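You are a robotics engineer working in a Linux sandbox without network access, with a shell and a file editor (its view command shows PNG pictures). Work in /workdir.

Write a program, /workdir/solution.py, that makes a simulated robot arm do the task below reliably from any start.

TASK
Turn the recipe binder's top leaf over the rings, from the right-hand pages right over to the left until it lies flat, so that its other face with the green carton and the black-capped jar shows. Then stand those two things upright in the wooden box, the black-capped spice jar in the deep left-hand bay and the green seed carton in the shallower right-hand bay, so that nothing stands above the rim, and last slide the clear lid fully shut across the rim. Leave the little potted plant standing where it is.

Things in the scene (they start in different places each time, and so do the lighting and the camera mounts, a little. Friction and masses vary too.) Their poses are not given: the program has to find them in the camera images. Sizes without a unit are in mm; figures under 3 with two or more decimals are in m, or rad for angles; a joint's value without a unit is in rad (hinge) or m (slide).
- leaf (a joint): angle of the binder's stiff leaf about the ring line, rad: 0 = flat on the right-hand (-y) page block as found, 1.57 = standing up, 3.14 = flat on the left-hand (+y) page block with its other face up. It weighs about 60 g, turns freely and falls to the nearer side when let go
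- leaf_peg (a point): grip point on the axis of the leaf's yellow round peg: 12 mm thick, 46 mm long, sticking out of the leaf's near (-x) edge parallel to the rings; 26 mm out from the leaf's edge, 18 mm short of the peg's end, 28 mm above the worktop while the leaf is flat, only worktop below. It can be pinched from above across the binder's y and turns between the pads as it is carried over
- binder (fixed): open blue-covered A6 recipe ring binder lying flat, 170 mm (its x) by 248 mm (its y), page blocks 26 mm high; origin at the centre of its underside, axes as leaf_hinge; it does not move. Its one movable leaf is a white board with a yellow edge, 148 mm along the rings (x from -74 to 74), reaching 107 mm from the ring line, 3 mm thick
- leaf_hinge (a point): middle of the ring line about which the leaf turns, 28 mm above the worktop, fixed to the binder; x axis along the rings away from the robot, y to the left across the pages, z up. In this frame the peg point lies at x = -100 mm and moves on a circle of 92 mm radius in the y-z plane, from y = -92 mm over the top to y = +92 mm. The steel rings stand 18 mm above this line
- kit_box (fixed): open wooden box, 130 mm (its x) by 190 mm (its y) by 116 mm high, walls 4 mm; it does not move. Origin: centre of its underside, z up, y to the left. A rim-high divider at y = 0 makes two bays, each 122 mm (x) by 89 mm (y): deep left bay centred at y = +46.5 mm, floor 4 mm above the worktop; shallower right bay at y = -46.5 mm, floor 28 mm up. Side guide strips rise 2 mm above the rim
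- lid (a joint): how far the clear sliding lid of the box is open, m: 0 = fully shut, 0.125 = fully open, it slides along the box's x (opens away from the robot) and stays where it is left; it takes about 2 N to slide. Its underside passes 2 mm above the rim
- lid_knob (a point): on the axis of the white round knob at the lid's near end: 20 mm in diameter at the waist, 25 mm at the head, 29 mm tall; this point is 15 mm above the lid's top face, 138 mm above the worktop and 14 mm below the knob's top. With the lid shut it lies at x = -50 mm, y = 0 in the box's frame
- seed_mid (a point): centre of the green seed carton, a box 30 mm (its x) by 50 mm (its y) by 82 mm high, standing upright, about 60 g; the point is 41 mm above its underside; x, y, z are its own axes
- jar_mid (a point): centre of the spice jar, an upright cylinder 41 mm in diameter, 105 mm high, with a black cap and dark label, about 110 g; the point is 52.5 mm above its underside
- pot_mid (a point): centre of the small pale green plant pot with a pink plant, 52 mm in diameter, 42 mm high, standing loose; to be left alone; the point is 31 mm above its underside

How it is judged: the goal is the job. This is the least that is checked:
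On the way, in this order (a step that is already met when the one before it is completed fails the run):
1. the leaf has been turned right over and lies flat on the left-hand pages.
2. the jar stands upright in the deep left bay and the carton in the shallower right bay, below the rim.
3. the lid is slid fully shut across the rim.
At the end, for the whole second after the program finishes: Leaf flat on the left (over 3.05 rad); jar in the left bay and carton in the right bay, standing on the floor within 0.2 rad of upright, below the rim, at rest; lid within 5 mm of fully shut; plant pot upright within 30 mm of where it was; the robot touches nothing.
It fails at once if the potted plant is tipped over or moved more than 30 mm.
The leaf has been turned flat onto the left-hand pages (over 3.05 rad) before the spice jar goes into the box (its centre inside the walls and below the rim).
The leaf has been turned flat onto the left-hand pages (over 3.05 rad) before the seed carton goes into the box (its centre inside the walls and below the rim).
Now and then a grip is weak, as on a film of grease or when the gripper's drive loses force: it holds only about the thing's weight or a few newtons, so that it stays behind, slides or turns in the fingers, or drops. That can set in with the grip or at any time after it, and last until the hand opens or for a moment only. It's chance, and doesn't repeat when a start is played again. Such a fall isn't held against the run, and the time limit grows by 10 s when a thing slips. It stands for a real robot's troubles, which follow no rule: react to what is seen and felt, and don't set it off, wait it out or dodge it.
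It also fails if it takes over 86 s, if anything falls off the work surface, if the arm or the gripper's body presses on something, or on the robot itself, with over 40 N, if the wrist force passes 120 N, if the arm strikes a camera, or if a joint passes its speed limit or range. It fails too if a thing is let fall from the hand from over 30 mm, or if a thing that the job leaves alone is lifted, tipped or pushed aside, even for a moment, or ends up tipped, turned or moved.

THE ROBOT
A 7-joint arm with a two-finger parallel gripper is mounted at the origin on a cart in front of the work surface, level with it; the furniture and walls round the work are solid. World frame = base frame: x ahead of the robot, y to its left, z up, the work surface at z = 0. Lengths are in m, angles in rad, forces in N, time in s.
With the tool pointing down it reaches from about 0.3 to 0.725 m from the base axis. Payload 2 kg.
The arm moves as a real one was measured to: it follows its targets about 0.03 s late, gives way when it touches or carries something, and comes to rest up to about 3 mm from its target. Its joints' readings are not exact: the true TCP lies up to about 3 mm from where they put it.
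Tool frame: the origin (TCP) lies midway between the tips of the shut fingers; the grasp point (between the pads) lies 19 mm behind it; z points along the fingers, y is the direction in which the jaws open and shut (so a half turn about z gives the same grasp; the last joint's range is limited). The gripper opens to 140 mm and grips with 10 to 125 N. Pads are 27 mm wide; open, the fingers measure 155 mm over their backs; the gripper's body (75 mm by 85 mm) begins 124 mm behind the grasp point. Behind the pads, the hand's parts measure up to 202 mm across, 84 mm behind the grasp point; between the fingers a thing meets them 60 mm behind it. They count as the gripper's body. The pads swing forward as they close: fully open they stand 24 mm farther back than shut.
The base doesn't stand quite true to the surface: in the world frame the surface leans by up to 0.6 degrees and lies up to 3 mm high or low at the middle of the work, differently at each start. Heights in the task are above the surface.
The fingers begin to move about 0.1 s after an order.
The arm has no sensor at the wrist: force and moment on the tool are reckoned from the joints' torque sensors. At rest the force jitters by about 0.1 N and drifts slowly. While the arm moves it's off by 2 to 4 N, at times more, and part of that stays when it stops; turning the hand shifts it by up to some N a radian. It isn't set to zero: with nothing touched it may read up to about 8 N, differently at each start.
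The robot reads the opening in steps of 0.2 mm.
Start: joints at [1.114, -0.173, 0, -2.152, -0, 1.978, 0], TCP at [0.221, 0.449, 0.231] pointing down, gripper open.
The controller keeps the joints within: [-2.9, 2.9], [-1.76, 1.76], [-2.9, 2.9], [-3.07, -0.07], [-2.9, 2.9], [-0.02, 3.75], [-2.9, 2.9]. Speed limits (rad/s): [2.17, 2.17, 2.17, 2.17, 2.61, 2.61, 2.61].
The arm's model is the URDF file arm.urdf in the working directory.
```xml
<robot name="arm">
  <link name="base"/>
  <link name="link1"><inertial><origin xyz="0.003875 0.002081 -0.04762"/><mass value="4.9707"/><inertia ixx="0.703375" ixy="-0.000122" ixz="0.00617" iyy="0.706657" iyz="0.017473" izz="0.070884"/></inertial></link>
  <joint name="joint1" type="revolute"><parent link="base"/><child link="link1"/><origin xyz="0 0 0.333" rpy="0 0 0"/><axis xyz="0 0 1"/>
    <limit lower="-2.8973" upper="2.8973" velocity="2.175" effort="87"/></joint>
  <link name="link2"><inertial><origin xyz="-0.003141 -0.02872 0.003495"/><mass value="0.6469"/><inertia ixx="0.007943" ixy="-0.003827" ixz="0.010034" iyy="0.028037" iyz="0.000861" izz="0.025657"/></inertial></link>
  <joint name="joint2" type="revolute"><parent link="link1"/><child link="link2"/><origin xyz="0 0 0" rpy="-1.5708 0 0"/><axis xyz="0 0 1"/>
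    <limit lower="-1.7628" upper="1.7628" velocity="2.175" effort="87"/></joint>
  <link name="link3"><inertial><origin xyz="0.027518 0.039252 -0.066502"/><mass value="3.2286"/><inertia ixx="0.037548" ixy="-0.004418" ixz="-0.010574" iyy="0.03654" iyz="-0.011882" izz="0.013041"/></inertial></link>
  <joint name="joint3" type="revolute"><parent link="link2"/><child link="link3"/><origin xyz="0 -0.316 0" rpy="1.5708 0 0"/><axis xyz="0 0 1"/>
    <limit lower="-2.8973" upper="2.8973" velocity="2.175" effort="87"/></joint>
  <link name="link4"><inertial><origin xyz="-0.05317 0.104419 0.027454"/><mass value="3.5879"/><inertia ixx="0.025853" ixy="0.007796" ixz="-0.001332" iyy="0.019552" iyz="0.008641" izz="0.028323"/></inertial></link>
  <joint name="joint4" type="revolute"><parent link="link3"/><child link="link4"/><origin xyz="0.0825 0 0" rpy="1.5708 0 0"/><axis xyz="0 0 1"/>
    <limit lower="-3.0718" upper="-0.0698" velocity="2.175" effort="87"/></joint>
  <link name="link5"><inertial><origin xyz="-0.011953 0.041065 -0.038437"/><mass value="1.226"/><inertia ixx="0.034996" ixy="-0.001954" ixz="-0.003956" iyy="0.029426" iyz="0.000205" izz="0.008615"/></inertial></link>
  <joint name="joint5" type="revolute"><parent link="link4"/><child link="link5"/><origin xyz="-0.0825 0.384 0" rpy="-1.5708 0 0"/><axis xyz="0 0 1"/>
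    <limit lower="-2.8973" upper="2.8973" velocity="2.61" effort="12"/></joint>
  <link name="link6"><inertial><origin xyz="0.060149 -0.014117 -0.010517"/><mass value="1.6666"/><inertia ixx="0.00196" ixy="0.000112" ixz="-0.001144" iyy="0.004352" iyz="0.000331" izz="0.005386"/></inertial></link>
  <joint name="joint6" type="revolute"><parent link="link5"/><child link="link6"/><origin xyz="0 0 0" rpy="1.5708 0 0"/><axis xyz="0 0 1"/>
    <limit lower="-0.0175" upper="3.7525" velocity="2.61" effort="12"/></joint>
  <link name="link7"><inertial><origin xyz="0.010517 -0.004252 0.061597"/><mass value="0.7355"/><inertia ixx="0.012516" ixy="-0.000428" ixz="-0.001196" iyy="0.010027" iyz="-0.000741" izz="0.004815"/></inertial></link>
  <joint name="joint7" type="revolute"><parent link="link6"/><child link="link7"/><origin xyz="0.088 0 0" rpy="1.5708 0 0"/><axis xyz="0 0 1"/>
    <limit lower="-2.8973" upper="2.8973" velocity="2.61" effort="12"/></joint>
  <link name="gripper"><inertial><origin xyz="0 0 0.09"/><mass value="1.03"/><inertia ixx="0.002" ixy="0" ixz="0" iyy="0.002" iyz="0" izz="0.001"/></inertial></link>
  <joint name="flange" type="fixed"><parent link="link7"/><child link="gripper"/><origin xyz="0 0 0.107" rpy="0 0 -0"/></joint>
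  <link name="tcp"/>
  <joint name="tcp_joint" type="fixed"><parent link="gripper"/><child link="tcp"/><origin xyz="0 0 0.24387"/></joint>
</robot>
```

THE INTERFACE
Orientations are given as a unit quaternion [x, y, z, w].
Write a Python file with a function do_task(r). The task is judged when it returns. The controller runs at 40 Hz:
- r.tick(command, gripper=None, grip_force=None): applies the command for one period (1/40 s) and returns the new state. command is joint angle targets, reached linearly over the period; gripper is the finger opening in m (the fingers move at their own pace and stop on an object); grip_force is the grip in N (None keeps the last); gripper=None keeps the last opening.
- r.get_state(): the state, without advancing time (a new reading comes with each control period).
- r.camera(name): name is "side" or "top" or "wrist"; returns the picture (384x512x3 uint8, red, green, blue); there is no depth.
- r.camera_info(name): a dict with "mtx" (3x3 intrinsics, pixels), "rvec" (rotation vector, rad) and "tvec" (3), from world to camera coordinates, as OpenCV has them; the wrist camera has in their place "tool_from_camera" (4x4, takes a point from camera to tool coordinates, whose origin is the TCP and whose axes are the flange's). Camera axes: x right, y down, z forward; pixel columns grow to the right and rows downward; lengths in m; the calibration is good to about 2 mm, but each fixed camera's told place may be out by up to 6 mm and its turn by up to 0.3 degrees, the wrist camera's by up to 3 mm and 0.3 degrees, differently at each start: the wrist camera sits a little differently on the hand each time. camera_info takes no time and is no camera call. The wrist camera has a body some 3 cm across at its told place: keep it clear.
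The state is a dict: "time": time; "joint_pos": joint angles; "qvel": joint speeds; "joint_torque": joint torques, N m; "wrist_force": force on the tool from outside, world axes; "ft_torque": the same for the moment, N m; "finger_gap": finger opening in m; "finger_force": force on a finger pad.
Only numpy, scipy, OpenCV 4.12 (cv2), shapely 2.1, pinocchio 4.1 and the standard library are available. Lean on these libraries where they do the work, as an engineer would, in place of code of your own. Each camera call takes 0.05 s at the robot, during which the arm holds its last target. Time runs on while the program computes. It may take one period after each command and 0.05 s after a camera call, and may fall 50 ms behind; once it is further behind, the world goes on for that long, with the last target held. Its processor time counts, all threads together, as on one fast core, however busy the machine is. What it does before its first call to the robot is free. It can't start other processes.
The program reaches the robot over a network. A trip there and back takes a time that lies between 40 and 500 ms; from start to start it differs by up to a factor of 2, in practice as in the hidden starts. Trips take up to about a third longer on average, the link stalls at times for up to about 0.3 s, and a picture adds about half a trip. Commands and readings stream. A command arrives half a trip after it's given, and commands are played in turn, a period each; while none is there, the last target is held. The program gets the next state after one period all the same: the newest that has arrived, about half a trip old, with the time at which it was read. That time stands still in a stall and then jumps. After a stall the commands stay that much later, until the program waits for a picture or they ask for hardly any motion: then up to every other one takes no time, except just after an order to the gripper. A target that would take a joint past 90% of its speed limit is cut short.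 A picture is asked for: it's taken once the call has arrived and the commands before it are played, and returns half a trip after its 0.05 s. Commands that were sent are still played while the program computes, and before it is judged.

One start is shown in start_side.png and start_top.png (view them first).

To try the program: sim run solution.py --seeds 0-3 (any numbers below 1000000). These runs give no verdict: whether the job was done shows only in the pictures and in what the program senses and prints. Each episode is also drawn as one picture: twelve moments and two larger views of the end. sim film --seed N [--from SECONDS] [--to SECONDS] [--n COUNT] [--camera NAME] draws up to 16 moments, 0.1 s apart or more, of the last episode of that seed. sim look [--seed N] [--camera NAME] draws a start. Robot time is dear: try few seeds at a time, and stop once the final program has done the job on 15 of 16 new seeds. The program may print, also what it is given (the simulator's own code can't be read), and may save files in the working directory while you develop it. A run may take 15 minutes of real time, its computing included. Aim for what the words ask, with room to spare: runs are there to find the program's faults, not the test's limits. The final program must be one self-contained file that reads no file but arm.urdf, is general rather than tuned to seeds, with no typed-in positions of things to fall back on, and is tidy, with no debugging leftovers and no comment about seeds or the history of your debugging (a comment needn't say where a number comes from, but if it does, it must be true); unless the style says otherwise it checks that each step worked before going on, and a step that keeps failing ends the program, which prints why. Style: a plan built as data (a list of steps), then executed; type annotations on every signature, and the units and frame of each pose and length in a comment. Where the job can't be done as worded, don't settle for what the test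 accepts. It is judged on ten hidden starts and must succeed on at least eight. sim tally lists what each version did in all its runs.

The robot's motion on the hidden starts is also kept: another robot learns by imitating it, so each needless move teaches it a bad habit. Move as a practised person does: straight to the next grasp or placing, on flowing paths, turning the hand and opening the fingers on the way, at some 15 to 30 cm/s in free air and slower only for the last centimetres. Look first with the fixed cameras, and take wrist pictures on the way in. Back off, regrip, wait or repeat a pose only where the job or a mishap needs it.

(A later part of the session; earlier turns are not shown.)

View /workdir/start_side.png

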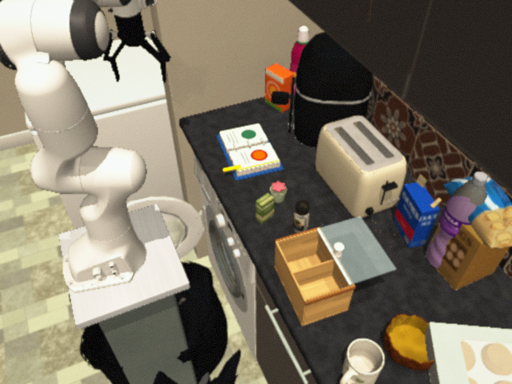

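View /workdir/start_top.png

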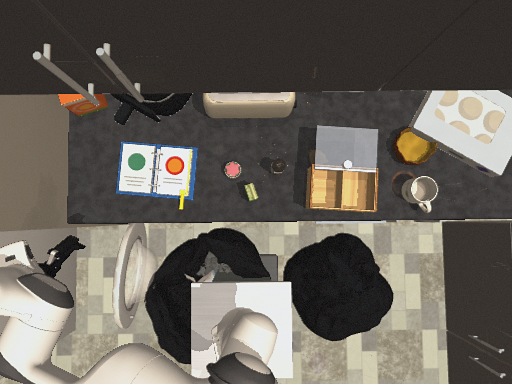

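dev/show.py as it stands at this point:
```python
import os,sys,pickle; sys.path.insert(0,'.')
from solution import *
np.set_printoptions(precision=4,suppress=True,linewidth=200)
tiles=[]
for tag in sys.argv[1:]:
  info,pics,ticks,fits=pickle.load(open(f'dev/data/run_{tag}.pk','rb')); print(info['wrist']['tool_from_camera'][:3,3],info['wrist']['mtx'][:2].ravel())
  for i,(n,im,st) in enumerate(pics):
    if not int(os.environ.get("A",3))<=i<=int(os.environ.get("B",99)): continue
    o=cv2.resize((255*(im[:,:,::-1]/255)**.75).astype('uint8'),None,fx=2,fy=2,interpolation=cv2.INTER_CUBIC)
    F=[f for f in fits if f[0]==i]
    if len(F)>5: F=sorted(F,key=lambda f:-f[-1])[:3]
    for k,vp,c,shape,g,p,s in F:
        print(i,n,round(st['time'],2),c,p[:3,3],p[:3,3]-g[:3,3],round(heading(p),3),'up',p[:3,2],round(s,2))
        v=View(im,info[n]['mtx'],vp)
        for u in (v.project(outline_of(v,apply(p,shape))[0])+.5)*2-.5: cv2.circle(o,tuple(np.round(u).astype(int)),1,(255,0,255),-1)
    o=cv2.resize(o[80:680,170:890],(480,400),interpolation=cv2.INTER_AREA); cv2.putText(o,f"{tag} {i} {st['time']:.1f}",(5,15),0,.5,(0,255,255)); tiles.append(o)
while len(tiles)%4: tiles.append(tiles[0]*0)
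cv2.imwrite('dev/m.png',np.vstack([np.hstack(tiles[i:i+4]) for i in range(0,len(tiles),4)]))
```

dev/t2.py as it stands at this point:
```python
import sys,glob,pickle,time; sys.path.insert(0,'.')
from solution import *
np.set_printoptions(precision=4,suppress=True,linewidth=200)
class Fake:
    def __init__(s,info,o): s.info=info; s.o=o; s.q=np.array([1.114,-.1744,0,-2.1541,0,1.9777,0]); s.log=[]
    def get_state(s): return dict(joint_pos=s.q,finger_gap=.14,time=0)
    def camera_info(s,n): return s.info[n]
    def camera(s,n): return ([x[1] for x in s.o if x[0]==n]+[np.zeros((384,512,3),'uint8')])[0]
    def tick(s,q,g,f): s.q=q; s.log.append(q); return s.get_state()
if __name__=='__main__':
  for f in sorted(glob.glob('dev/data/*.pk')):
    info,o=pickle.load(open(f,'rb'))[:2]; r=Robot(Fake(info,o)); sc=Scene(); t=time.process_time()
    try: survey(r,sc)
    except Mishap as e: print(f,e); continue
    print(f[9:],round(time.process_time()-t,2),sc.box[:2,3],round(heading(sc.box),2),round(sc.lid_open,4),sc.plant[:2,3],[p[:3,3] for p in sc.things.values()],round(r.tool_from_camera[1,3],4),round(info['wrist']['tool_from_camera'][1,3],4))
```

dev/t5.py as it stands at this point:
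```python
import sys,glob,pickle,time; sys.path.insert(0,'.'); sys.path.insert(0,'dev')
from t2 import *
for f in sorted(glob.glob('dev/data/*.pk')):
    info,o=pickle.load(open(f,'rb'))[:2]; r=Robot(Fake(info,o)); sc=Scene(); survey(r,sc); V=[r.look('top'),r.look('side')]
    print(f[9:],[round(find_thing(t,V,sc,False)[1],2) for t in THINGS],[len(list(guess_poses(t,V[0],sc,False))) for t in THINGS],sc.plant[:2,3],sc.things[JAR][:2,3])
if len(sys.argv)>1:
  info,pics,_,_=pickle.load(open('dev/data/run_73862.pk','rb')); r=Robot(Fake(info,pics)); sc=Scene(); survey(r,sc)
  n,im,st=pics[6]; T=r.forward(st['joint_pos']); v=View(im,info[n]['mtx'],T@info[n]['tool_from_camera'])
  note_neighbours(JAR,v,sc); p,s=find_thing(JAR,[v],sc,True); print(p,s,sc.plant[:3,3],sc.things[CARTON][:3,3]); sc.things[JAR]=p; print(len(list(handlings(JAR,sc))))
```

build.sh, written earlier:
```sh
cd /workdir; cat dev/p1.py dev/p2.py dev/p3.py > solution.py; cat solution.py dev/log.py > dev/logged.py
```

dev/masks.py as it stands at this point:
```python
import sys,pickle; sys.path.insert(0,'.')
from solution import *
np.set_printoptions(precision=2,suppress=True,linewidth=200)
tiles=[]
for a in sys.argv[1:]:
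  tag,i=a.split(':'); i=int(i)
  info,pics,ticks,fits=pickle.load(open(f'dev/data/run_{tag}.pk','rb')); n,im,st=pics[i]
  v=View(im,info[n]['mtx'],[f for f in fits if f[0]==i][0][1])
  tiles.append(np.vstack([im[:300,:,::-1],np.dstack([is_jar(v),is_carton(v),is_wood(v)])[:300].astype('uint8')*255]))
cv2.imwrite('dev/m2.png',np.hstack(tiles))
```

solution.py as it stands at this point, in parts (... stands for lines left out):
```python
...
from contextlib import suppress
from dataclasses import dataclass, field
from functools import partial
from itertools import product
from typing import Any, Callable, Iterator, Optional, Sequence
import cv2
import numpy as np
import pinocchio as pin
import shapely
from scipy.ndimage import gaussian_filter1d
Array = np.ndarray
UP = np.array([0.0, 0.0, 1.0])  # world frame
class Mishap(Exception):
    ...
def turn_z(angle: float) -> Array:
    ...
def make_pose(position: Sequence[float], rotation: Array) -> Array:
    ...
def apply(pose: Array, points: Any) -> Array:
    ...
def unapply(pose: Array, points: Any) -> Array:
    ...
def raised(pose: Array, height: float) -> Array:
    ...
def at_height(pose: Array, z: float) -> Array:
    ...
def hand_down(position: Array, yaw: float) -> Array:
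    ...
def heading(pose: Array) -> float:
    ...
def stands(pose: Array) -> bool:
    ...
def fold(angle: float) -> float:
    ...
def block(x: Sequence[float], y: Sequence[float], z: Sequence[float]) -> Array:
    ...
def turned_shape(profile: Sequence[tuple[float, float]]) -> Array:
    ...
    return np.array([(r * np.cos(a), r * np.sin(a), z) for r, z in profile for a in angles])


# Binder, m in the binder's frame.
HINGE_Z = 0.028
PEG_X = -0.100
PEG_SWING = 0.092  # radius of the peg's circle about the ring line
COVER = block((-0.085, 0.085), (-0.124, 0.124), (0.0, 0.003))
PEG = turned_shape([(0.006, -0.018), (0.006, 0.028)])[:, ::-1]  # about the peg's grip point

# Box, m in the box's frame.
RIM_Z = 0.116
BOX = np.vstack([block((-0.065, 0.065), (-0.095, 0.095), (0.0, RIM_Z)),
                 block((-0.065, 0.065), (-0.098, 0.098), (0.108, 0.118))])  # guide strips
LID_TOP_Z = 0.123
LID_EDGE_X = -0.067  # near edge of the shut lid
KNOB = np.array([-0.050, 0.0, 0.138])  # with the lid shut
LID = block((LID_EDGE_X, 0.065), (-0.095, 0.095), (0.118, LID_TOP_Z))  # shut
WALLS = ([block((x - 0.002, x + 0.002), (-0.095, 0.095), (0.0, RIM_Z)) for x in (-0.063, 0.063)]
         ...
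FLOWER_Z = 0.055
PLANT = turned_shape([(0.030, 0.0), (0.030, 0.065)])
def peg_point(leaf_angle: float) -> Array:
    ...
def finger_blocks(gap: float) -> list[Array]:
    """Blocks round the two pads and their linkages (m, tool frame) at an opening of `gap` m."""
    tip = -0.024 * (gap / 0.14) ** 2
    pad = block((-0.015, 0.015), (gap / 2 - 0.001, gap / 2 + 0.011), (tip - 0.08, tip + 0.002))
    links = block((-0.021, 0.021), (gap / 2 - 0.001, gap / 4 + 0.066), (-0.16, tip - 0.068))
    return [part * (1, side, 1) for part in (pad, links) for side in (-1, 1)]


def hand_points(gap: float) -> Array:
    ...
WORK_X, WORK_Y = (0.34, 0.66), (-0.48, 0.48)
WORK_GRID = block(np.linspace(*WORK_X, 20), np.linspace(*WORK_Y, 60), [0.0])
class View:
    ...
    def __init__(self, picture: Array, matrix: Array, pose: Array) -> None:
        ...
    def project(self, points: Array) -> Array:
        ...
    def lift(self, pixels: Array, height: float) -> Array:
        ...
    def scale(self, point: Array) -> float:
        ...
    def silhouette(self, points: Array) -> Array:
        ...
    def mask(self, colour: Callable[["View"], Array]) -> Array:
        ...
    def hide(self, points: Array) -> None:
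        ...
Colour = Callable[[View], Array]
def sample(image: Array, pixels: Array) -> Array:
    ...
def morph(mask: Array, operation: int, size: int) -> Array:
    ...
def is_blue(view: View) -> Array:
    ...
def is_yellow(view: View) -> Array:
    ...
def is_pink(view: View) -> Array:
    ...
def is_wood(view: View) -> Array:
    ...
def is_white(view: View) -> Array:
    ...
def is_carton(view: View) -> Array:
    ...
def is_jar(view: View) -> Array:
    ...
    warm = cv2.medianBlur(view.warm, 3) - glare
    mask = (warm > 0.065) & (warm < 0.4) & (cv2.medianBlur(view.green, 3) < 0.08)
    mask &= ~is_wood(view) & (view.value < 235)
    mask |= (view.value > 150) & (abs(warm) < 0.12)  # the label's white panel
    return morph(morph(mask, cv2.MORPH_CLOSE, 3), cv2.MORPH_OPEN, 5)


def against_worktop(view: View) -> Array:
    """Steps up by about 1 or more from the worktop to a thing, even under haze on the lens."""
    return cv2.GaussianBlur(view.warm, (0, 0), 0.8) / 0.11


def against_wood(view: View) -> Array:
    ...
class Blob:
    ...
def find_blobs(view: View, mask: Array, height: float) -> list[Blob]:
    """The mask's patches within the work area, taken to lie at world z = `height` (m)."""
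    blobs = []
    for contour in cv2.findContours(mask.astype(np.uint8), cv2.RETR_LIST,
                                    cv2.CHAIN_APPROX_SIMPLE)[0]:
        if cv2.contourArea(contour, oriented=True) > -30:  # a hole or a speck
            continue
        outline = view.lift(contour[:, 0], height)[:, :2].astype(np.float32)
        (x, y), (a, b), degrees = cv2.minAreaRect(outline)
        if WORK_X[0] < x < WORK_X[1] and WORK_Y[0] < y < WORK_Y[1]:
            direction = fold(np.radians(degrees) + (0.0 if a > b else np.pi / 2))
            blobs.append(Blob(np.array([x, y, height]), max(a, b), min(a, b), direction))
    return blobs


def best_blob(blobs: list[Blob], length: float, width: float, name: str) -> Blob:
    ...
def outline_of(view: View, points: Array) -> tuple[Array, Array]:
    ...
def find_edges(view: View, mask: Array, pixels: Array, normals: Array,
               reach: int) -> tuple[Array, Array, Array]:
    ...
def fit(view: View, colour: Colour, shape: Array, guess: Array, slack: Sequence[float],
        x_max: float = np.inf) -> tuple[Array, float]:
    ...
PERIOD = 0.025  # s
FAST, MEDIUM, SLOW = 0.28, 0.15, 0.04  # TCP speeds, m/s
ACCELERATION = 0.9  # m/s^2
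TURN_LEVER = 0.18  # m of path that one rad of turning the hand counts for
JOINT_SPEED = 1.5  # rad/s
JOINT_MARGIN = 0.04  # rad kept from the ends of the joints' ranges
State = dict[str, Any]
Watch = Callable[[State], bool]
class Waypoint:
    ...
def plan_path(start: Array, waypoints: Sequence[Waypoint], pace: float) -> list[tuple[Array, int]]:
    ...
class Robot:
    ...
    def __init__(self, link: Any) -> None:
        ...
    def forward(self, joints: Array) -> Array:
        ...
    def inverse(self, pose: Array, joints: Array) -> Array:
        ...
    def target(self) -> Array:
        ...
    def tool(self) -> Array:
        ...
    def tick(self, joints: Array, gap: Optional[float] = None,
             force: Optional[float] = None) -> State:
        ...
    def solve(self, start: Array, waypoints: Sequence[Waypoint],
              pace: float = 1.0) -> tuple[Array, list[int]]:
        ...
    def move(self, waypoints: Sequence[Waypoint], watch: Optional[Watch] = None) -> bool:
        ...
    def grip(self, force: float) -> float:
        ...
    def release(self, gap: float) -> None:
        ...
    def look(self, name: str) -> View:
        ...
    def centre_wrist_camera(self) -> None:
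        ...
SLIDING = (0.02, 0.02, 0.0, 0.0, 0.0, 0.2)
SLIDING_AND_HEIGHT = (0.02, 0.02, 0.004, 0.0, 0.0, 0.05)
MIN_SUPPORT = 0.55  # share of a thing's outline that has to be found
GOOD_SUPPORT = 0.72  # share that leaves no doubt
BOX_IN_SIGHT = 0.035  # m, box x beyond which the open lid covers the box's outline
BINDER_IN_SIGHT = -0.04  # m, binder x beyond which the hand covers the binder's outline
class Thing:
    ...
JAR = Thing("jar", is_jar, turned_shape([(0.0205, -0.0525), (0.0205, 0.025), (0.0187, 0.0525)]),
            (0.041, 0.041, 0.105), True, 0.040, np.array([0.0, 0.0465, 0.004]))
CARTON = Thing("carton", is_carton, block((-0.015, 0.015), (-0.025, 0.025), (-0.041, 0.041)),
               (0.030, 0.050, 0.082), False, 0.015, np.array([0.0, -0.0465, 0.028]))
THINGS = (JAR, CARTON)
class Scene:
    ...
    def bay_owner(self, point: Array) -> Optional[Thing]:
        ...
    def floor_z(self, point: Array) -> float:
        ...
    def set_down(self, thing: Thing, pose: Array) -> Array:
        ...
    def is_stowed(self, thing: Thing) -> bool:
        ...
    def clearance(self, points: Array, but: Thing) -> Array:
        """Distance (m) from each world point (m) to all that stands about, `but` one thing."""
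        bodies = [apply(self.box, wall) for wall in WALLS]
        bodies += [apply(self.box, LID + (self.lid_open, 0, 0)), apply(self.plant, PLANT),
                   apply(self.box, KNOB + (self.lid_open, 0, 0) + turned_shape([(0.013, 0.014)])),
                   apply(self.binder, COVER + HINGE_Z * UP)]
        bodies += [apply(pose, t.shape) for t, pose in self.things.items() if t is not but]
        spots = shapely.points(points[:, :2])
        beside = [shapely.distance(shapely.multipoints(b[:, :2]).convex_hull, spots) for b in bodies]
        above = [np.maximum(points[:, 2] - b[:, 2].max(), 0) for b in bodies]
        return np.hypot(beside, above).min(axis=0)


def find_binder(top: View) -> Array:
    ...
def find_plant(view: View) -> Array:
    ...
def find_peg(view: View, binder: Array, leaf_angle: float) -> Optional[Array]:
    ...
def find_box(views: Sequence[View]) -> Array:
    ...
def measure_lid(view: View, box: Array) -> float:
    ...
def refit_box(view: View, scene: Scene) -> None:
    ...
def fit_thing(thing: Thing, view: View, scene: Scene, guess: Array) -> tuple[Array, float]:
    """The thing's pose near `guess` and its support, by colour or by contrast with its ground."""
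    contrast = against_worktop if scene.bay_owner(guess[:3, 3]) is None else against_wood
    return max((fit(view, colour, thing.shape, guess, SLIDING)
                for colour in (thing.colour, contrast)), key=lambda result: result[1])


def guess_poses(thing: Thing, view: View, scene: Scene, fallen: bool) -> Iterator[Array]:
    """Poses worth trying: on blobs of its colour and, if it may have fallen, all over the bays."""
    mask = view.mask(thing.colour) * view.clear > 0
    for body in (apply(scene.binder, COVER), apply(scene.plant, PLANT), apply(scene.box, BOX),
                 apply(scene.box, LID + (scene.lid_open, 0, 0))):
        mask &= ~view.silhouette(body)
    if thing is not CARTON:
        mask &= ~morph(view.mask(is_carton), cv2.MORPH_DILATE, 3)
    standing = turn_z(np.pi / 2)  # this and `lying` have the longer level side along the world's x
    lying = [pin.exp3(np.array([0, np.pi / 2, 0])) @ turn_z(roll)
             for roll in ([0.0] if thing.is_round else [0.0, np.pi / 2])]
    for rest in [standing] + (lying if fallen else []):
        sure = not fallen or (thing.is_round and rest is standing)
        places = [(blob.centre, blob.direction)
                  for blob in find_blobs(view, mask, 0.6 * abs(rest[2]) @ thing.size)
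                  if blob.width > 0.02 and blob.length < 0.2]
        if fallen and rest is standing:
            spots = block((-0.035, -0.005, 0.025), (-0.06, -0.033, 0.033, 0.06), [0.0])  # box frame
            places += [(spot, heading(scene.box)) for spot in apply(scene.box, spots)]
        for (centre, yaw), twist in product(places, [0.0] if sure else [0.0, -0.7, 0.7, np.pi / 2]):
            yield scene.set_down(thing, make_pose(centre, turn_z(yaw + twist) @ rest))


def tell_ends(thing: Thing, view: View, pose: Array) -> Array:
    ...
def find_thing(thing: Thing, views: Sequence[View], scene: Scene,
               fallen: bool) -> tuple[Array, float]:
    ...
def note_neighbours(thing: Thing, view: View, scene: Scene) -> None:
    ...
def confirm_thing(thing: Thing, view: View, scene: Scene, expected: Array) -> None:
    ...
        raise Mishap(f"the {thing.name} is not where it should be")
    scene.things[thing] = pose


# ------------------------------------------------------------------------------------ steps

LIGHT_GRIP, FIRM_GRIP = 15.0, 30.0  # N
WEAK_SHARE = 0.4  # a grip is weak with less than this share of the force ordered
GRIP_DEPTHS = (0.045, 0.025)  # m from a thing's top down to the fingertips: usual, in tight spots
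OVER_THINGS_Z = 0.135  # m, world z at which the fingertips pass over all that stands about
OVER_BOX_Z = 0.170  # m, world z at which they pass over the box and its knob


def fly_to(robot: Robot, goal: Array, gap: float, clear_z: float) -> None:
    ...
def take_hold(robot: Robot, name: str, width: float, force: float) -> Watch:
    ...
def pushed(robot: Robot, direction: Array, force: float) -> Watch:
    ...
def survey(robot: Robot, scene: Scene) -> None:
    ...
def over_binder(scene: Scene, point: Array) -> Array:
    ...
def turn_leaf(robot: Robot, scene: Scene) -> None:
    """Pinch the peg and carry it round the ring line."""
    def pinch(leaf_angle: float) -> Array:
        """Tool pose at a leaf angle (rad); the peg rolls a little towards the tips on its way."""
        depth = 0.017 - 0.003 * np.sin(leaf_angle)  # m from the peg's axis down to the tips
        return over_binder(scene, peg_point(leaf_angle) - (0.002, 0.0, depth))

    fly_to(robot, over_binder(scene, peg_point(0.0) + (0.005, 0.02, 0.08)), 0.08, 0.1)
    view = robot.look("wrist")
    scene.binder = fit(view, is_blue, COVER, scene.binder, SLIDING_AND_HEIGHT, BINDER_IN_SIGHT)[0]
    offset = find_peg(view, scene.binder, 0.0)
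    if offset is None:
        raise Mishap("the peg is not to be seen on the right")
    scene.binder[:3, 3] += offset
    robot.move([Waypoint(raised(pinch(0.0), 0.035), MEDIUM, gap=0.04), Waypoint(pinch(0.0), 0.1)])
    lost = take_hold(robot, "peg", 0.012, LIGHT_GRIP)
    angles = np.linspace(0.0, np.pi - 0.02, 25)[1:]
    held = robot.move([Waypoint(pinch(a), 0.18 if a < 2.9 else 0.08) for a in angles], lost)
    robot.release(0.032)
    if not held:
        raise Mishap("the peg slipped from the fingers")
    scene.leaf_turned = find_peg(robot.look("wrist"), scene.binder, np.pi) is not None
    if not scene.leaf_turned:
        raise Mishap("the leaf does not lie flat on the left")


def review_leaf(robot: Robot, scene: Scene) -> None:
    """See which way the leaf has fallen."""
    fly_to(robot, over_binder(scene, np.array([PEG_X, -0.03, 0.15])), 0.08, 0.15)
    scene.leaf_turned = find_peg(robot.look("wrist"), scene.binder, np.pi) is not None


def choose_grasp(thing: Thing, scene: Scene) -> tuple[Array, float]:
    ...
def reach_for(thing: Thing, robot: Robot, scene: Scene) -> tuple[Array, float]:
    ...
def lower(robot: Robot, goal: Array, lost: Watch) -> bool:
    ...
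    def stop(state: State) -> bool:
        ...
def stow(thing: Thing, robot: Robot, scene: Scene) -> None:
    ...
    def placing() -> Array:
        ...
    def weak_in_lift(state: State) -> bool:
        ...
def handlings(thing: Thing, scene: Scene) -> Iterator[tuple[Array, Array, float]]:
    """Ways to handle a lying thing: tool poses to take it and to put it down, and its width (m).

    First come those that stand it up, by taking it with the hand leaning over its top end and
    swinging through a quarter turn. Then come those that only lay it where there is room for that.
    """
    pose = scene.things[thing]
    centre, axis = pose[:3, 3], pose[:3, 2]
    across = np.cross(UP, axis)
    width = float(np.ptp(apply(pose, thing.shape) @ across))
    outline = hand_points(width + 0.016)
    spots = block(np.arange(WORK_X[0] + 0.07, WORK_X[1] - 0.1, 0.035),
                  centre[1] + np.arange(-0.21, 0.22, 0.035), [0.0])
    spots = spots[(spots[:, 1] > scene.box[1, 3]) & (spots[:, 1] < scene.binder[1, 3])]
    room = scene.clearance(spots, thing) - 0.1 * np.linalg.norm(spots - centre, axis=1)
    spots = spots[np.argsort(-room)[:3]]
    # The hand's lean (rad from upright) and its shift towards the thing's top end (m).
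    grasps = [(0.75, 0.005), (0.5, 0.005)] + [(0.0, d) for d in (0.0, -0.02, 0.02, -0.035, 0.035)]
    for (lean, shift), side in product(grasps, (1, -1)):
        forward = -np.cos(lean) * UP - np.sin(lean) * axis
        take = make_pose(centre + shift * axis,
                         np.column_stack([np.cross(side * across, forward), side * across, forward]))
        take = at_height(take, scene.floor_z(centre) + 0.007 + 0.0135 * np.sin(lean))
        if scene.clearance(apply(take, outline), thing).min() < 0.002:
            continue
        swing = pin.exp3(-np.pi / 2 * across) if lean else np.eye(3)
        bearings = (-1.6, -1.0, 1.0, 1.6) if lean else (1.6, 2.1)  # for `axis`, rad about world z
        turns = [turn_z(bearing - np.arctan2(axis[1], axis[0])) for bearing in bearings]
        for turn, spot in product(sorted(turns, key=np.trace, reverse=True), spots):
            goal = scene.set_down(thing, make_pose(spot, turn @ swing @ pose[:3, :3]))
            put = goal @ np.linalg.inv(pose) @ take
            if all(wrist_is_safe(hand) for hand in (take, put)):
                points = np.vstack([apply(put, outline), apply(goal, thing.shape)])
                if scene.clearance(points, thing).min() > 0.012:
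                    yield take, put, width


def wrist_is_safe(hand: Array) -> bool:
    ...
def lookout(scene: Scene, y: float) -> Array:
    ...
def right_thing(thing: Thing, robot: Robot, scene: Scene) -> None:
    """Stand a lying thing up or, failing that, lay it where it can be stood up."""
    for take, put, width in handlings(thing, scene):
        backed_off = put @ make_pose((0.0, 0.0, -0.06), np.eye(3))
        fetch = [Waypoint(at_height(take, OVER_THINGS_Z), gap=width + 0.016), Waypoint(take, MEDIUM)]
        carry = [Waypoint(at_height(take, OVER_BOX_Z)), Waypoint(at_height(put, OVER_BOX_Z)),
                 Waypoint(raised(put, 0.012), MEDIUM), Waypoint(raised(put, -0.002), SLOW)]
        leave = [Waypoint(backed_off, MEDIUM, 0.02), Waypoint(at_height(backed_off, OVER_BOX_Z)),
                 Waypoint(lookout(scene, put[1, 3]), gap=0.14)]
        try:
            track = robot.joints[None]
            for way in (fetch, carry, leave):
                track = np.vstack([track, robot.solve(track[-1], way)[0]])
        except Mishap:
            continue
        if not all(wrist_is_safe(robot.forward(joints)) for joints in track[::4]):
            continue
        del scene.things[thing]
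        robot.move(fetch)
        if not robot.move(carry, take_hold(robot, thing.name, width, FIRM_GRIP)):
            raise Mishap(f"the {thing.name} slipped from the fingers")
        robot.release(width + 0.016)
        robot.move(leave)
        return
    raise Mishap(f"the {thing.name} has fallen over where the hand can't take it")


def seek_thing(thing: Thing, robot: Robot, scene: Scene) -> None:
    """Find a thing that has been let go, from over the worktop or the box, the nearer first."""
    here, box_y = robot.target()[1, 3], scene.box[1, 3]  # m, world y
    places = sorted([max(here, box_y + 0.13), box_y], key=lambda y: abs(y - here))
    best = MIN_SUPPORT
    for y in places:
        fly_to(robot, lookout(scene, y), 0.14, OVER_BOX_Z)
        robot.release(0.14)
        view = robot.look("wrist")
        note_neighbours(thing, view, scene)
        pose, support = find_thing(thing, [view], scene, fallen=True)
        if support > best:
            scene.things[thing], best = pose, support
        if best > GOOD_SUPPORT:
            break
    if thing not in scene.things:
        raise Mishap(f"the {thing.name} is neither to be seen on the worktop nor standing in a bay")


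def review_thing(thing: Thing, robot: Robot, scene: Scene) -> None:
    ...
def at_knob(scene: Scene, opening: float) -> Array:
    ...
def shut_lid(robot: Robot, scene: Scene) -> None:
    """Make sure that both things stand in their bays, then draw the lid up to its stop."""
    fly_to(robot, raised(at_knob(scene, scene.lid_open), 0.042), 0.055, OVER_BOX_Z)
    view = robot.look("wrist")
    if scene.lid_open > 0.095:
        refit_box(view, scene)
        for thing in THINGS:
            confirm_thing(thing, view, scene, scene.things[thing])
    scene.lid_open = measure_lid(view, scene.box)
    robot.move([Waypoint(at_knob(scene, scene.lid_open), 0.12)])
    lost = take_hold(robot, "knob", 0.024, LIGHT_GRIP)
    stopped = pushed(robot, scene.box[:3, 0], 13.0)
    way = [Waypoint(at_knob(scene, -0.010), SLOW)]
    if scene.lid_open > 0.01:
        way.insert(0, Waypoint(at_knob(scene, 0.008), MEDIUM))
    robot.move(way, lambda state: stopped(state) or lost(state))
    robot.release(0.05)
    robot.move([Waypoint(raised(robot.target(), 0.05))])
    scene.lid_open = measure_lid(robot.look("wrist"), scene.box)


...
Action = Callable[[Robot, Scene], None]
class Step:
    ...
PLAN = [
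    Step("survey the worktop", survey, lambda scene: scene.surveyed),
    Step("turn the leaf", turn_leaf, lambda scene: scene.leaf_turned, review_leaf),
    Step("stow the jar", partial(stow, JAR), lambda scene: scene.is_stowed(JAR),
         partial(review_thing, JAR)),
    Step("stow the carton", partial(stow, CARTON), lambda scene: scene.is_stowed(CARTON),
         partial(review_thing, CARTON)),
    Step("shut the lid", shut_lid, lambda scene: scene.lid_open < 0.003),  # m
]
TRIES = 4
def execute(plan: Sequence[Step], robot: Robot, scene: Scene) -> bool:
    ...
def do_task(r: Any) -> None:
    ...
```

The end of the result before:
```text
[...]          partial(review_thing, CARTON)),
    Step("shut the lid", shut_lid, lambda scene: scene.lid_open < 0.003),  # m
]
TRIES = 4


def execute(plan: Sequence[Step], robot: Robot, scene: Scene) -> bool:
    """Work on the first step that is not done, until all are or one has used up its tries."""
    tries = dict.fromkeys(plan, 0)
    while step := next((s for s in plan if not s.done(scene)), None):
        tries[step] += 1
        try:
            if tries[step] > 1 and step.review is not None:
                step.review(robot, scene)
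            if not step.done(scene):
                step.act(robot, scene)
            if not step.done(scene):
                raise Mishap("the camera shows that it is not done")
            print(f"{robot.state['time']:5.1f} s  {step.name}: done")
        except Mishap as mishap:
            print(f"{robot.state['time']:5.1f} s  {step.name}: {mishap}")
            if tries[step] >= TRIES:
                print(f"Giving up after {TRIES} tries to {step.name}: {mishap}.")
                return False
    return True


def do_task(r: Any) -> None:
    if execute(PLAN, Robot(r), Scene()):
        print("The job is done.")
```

```bash
cd /workdir; A=6 B=13 python3 dev/show.py 11819 2717 | awk '{k=$1" "$3} k!=p{print} {p=k}' | cut -c1-150
```

View /workdir/dev/m.png

```text
[-0.0684  0.0032 -0.2239] [308.5583   0.     255.1338   0.     308.5583 192.7354]
6 wrist 12.99 against_worktop [0.5081 0.0304 0.0401] [-0.0003 -0.0003 -0.    ] -1.651 up [-0. -0.  1.] 0.98
7 wrist 14.59 is_jar [ 0.4298 -0.1622  0.0201] [-0.0024  0.0199 -0.    ] -2.92 up [-0.0751  0.9972 -0.    ] 0.67
8 wrist 24.57 is_carton [0.5088 0.0306 0.0401] [-0.0011  0.     -0.    ] 1.528 up [-0.  0.  1.] 0.98
9 wrist 26.38 is_jar [ 0.4154 -0.1648  0.0201] [ 0.0026 -0.0033 -0.    ] -0.939 up [ 0.5216 -0.8532  0.    ] 0.78
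10 wrist 40.12 against_worktop [0.5071 0.0318 0.0401] [-0.0019 -0.001  -0.    ] 1.499 up [-0. -0.  1.] 1.0
11 wrist 41.48 is_jar [ 0.41   -0.0278  0.0518] [ 0.0009 -0.0015 -0.    ] 3.091 up [-0. -0.  1.] 0.96
12 wrist 44.8 is_wood [ 0.4134 -0.3284 -0.0019] [-0.0001  0.0062 -0.0019] -0.11 up [-0.  0.  1.] 1.0
13 wrist 46.7 is_jar [ 0.4141 -0.2825  0.0546] [-0.0005 -0.0008  0.    ] 3.056 up [-0. -0.  1.] 0.93
[-0.0684  0.0032 -0.2239] [308.5583   0.     255.1338   0.     308.5583 192.7354]
6 wrist 12.88 is_jar [ 0.4278 -0.0432  0.0521] [-0.0003 -0.0004  0.    ] 1.559 up [ 0. -0.  1.] 0.93
7 wrist 16.4 against_worktop [ 0.5004 -0.1003  0.0407] [-0.003  -0.0015 -0.    ] 1.297 up [-0. -0.  1.] 1.0
8 wrist 17.84 against_worktop [ 0.5027 -0.0992  0.0407] [ 0.0002 -0.0002 -0.    ] -1.828 up [-0. -0.  1.] 0.98
9 wrist 19.73 is_jar [ 0.4273 -0.1538  0.0523] [-0.0037  0.0076  0.    ] 1.54 up [ 0. -0.  1.] 0.28
10 wrist 20.75 is_carton [ 0.4996 -0.0988  0.0407] [ 0.0004 -0.0007 -0.    ] 1.305 up [ 0. -0.  1.] 0.99
11 wrist 22.52 is_carton [ 0.5027 -0.0991  0.0407] [ 0.0004  0.     -0.    ] -1.833 up [-0. -0.  1.] 0.98
12 wrist 32.64 against_worktop [ 0.4984 -0.0982  0.0407] [-0.0017  0.0024 -0.    ] 1.303 up [0. 0. 1.] 0.99
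13 wrist 34.78 against_worktop [ 0.5026 -0.0998  0.0407] [ 0.0001 -0.0004 -0.    ] -1.837 up [-0. -0.  1.] 0.98
```

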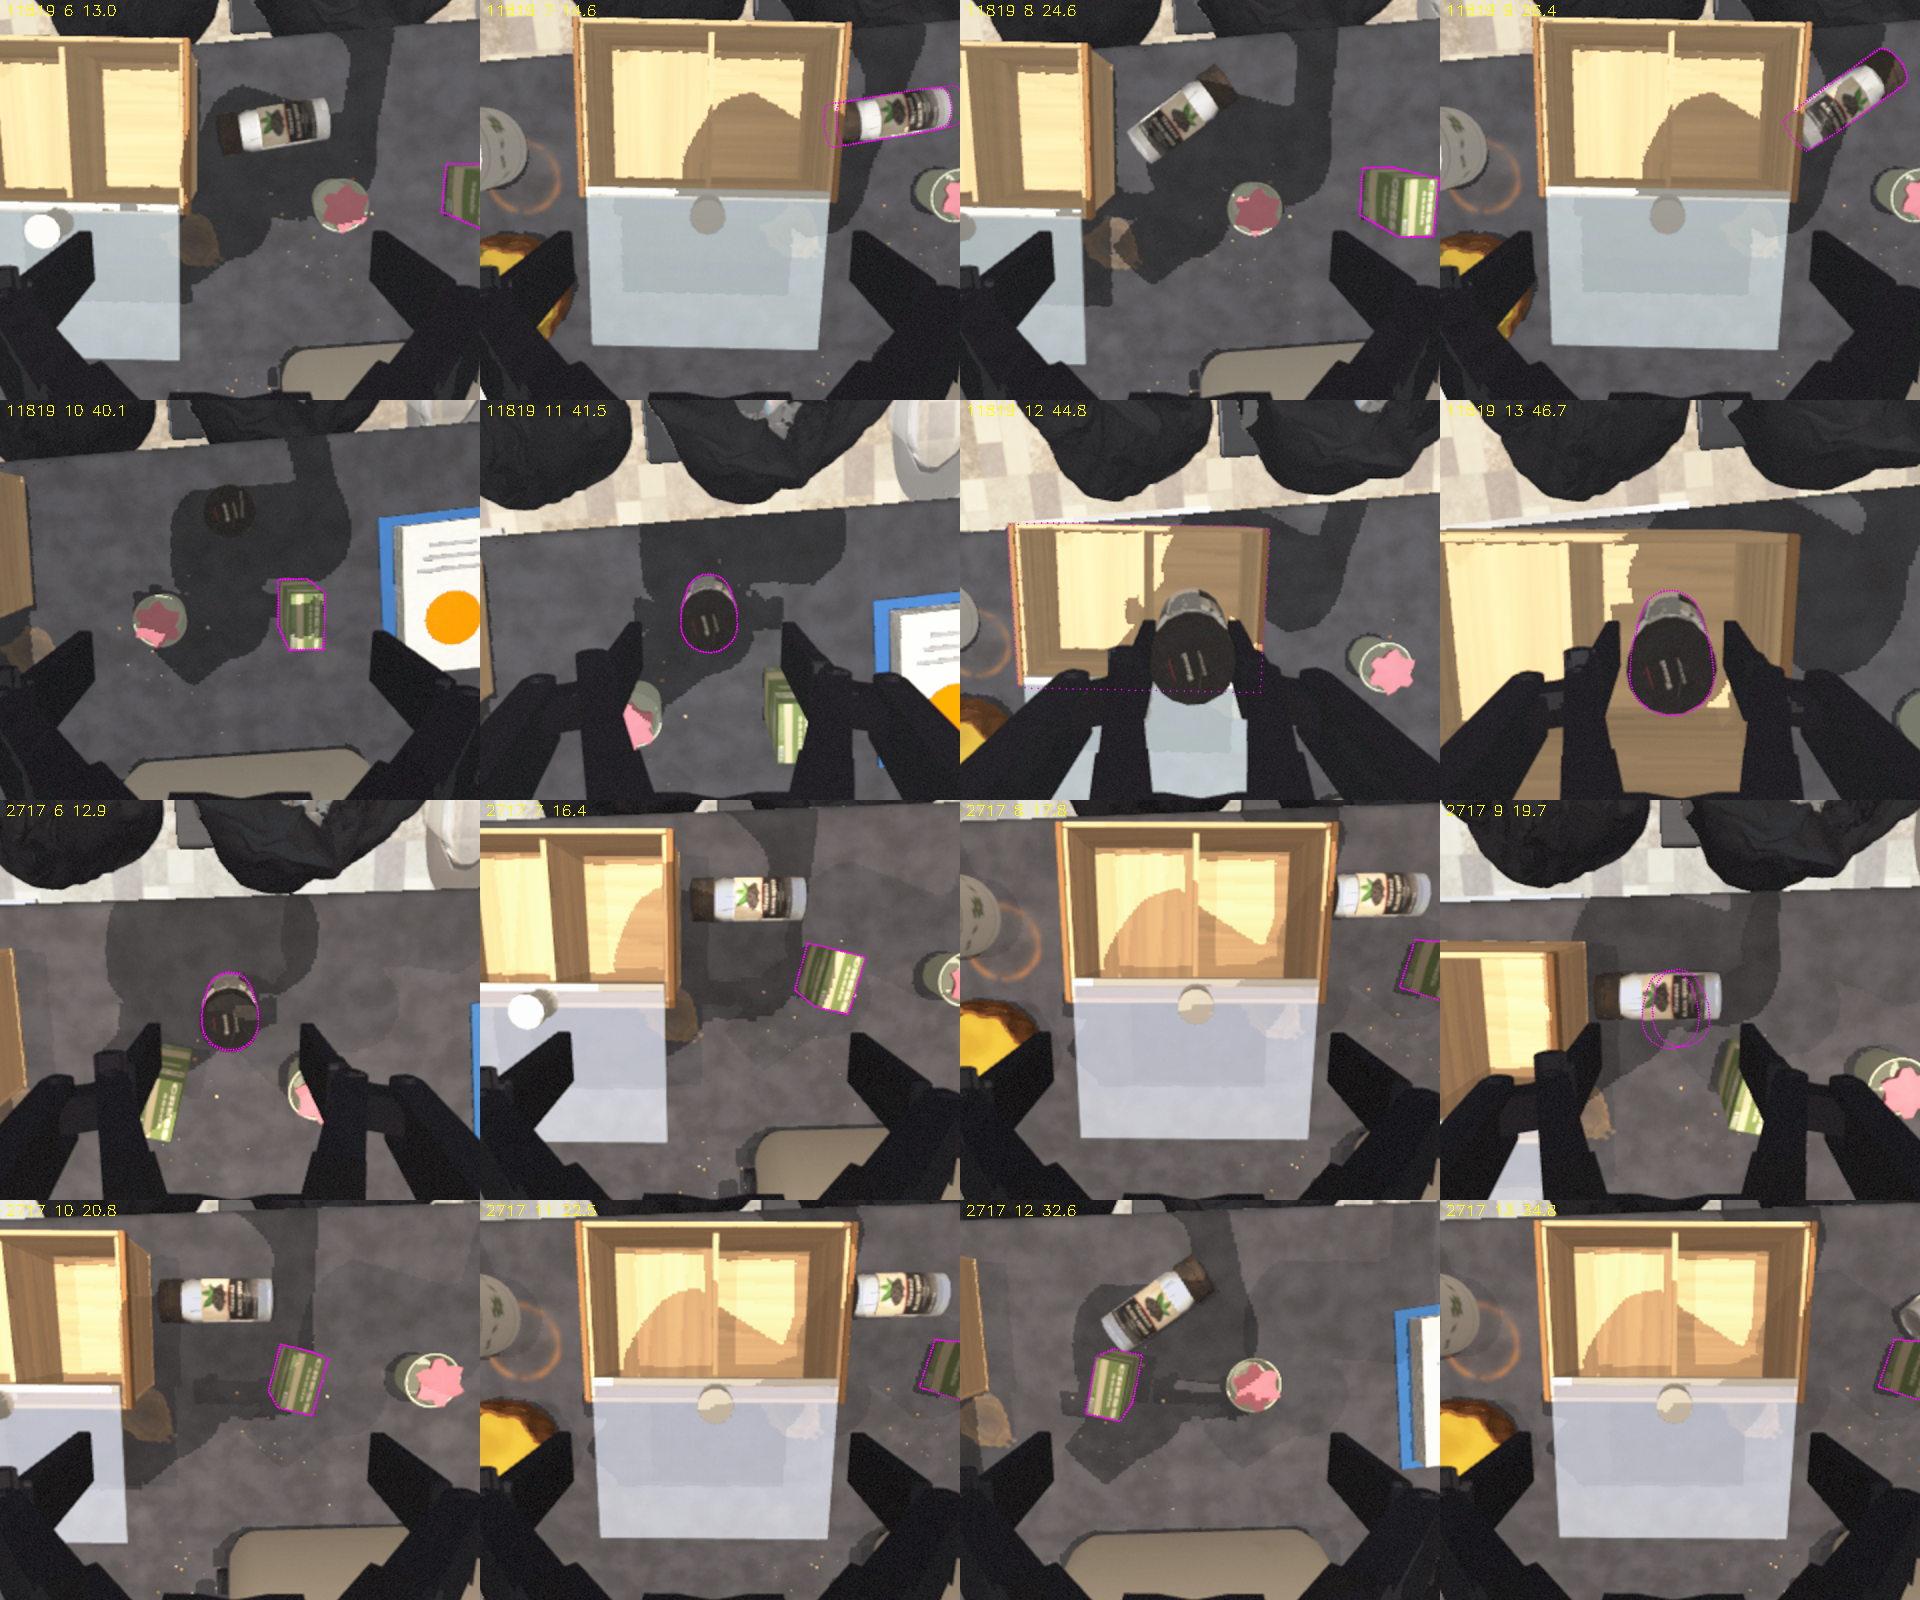

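```bash
cd /workdir; python3 - <<'E'
def rep(a,b):
    global s
    assert a in s,a
    s=s.replace(a,b)
s=open('dev/p1.py').read()
rep('def against_worktop','''def is_not_worktop(view: View) -> Array:
    """All that is lighter or more colourful than the worktop, like the side of a lying thing."""
    coloured = ((view.warm > 0.2) | (view.green > 0.08)) & (view.value > 30)
    return morph((view.mask(is_jar) > 0) | coloured | (view.value > 105), cv2.MORPH_CLOSE, 5)


def against_worktop''')
rep('''"""The mask's patches''','''"""The mask's patches''')
rep("COVER = block(","COVER = block(")
rep("PEG = turned_shape([(0.006, -0.018), (0.006, 0.028)])[:, ::-1]  # about the peg's grip point","PEG = turned_shape([(0.006, -0.018), (0.006, 0.028)])[:, ::-1]  # along x, from its grip point")
rep("    tip = -0.024 * (gap / 0.14) ** 2\n","    tip = -0.024 * (gap / 0.14) ** 2  # the pads swing back as they open\n")
open('dev/p1.py','w').write(s)
s=open('dev/p3.py').read()
rep('''    contrast = against_worktop if scene.bay_owner(guess[:3, 3]) is None else against_wood
    return max((fit(view, colour, thing.shape, guess, SLIDING)
                for colour in (thing.colour, contrast)), key=lambda result: result[1])
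''','''    colour = thing.colour if stands(guess) else is_not_worktop
    contrast = against_worktop if scene.bay_owner(guess[:3, 3]) is None else against_wood
    return max((fit(view, cue, thing.shape, guess, SLIDING) for cue in (colour, contrast)),
               key=lambda result: result[1])
''')
rep("    mask = view.mask(thing.colour) * view.clear > 0\n","    mask = view.mask(is_not_worktop if fallen and thing is JAR else thing.colour) * view.clear > 0\n")
rep('''    if thing is not CARTON:
        mask &= ~morph(view.mask(is_carton), cv2.MORPH_DILATE, 3)
''','''    for other, pose in scene.things.items():
        if other is not thing:
            mask &= ~view.silhouette(apply(pose, 1.2 * other.shape))
''')
rep('''        beside = [shapely.distance(shapely.multipoints(b[:, :2]).convex_hull, spots) for b in bodies]
''','''        beside = [shapely.multipoints(b[:, :2]).convex_hull.distance(spots) for b in bodies]
''')
rep('''        take = make_pose(centre + shift * axis,
                         np.column_stack([np.cross(side * across, forward), side * across, forward]))
''','''        jaws = side * across
        take = make_pose(centre + shift * axis, np.c_[np.cross(jaws, forward), jaws, forward])
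''')
rep("gap=width + 0.016), Waypoint(take, MEDIUM)]","gap=width + 0.016),\n                 Waypoint(take, MEDIUM)]")
rep("    if scene.lid_open > 0.095:\n","    if scene.lid_open > 0.095:  # m; open far enough for the bays to be seen\n")
rep("    way = [Waypoint(at_knob(scene, -0.010), SLOW)]\n","    way = [Waypoint(at_knob(scene, -0.010), SLOW)]  # m past the stop, where the arm gives way\n")
rep('''    fly_to(robot, over_binder(scene, peg_point(0.0) + (0.005, 0.02, 0.08)), 0.08, 0.1)
''','''    way_in = peg_point(0.0) + (0.005, 0.02, 0.08)  # m, binder frame
    fly_to(robot, over_binder(scene, way_in), gap=0.08, clear_z=0.1)
''')
rep("np.array([PEG_X, -0.03, 0.15])), 0.08, 0.15)","np.array([PEG_X, -0.03, 0.15])), gap=0.08, clear_z=0.15)")
rep("0.042), 0.055, OVER_BOX_Z)","0.042), gap=0.055, clear_z=OVER_BOX_Z)")
rep("lookout(scene, y), 0.14, OVER_BOX_Z)","lookout(scene, y), gap=FULL_GAP, clear_z=OVER_BOX_Z)")
rep("robot.release(0.14)","robot.release(FULL_GAP)"); rep("gap=0.14)","gap=FULL_GAP)")
rep("WEAK_SHARE = ","FULL_GAP = 0.14  # m, the fingers wide open\nWEAK_SHARE = ")
rep("centre[1] + np.arange(-0.21, 0.22, 0.035), [0.0])","centre[1] + np.arange(-0.21, 0.22, 0.035), [0.0])  # m, world frame")
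rep("(0.0, 0.0, -0.06), np.eye(3))\n","(0.0, 0.0, -0.06), np.eye(3))  # m, tool frame\n")
open('dev/p3.py','w').write(s)
E
sh dev/build.sh; awk 'length>100{print FILENAME":"FNR}' solution.py
cat > dev/t6.py <<'E'
import sys,pickle; sys.path.insert(0,'.'); sys.path.insert(0,'dev')
from t2 import *
for tag,t,idx in (('11819',JAR,(6,7,8,10)),('2717',JAR,(7,8,10,12,14)),('73862',JAR,(6,)),('25379',CARTON,(9,10,11)),('14251',JAR,(7,)),('90912',JAR,(6,)),('5149',JAR,(6,))):
  info,pics,_,_=pickle.load(open(f'dev/data/run_{tag}.pk','rb')); r=Robot(Fake(info,pics)); sc=Scene(); survey(r,sc); del sc.things[t]
  if t is CARTON: del sc.things[JAR]
  for i in idx:
    n,im,st=pics[i]; T=r.forward(st['joint_pos']); v=View(im,info[n]['mtx'],T@info[n]['tool_from_camera'])
    for b in finger_blocks(st['finger_gap']): v.hide(apply(T,b))
    if t is JAR: note_neighbours(t,v,sc)
    p,s=find_thing(t,[v],sc,True); sc.things[t]=p; print(tag,i,p[:3,3],p[:3,2],round(s,2), '' if stands(p) else len(list(handlings(t,sc)))); del sc.things[t]
E
python3 dev/t6.py; python3 dev/t5.py | cut -c1-64 | grep ^run
```

```text
11819 6 [ 0.4277 -0.1625  0.0205] [ 0.0656 -0.9978  0.    ] 0.91 54
11819 7 [ 0.43   -0.164   0.0205] [ 0.0746 -0.9972  0.    ] 0.72 54
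11819 8 [ 0.4128 -0.1641  0.0205] [-0.5155  0.8569 -0.    ] 0.91 42
11819 10 [ 0.4091 -0.027   0.0525] [-0. -0.  1.] 0.97 
2717 7 [ 0.4268 -0.1723  0.0205] [-0.0385 -0.9993  0.    ] 0.96 30
2717 8 [ 0.4355 -0.2903  0.0565] [ 0. -0.  1.] 0.42 
2717 10 [0. 0. 0.] [0. 0. 1.] 0.0 
2717 12 [ 0.4293 -0.0584  0.0205] [-0.5194  0.8545 -0.    ] 0.85 84
2717 14 [ 0.4059 -0.0123  0.0525] [-0.  0.  1.] 0.92 
73862 6 [ 0.4681 -0.0627  0.0205] [-0.3271 -0.945   0.    ] 0.77 0
25379 9 [ 0.3728 -0.1897  0.025 ] [-0.8857 -0.4643  0.    ] 0.96 22
25379 10 [ 0.3745 -0.1949  0.025 ] [-0.8952 -0.4456 -0.    ] 0.92 12
25379 11 [ 0.4167 -0.1557  0.041 ] [0. 0. 1.] 0.99 
14251 7 [ 0.427  -0.2974  0.0565] [-0.  0.  1.] 1.0 
90912 6 [ 0.4865 -0.0395  0.0525] [ 0. -0.  1.] 0.66 
5149 6 [ 0.4985 -0.0899  0.0525] [-0.  0.  1.] 0.86 
run_10926.pk [np.float64(1.0), np.float64(1.0)] [3, 1] [ 0.4342 
run_11819.pk [np.float64(0.95), np.float64(1.0)] [2, 1] [ 0.5059
run_14251.pk [np.float64(0.95), np.float64(1.0)] [2, 1] [0.5143 
run_1604.pk [np.float64(0.96), np.float64(1.0)] [2, 1] [ 0.5072 
run_16866.pk [np.float64(0.96), np.float64(1.0)] [1, 1] [0.5143 
run_23673.pk [np.float64(1.0), np.float64(1.0)] [1, 1] [0.5002 0
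run_25379.pk [np.float64(0.96), np.float64(1.0)] [2, 1] [ 0.4337
run_2717.pk [np.float64(0.96), np.float64(1.0)] [2, 1] [0.5077 0
run_5149.pk [np.float64(0.98), np.float64(1.0)] [1, 1] [0.5027 0
run_73862.pk [np.float64(0.9), np.float64(0.85)] [1, 1] [ 0.4215
run_88062.pk [np.float64(1.0), np.float64(1.0)] [2, 1] [ 0.422  
run_90912.pk [np.float64(1.0), np.float64(1.0)] [2, 1] [ 0.5048 
run_94576.pk [np.float64(0.89), np.float64(0.96)] [1, 1] [ 0.438
run_9876.pk [np.float64(0.88), np.float64(0.99)] [1, 1] [0.5167
```

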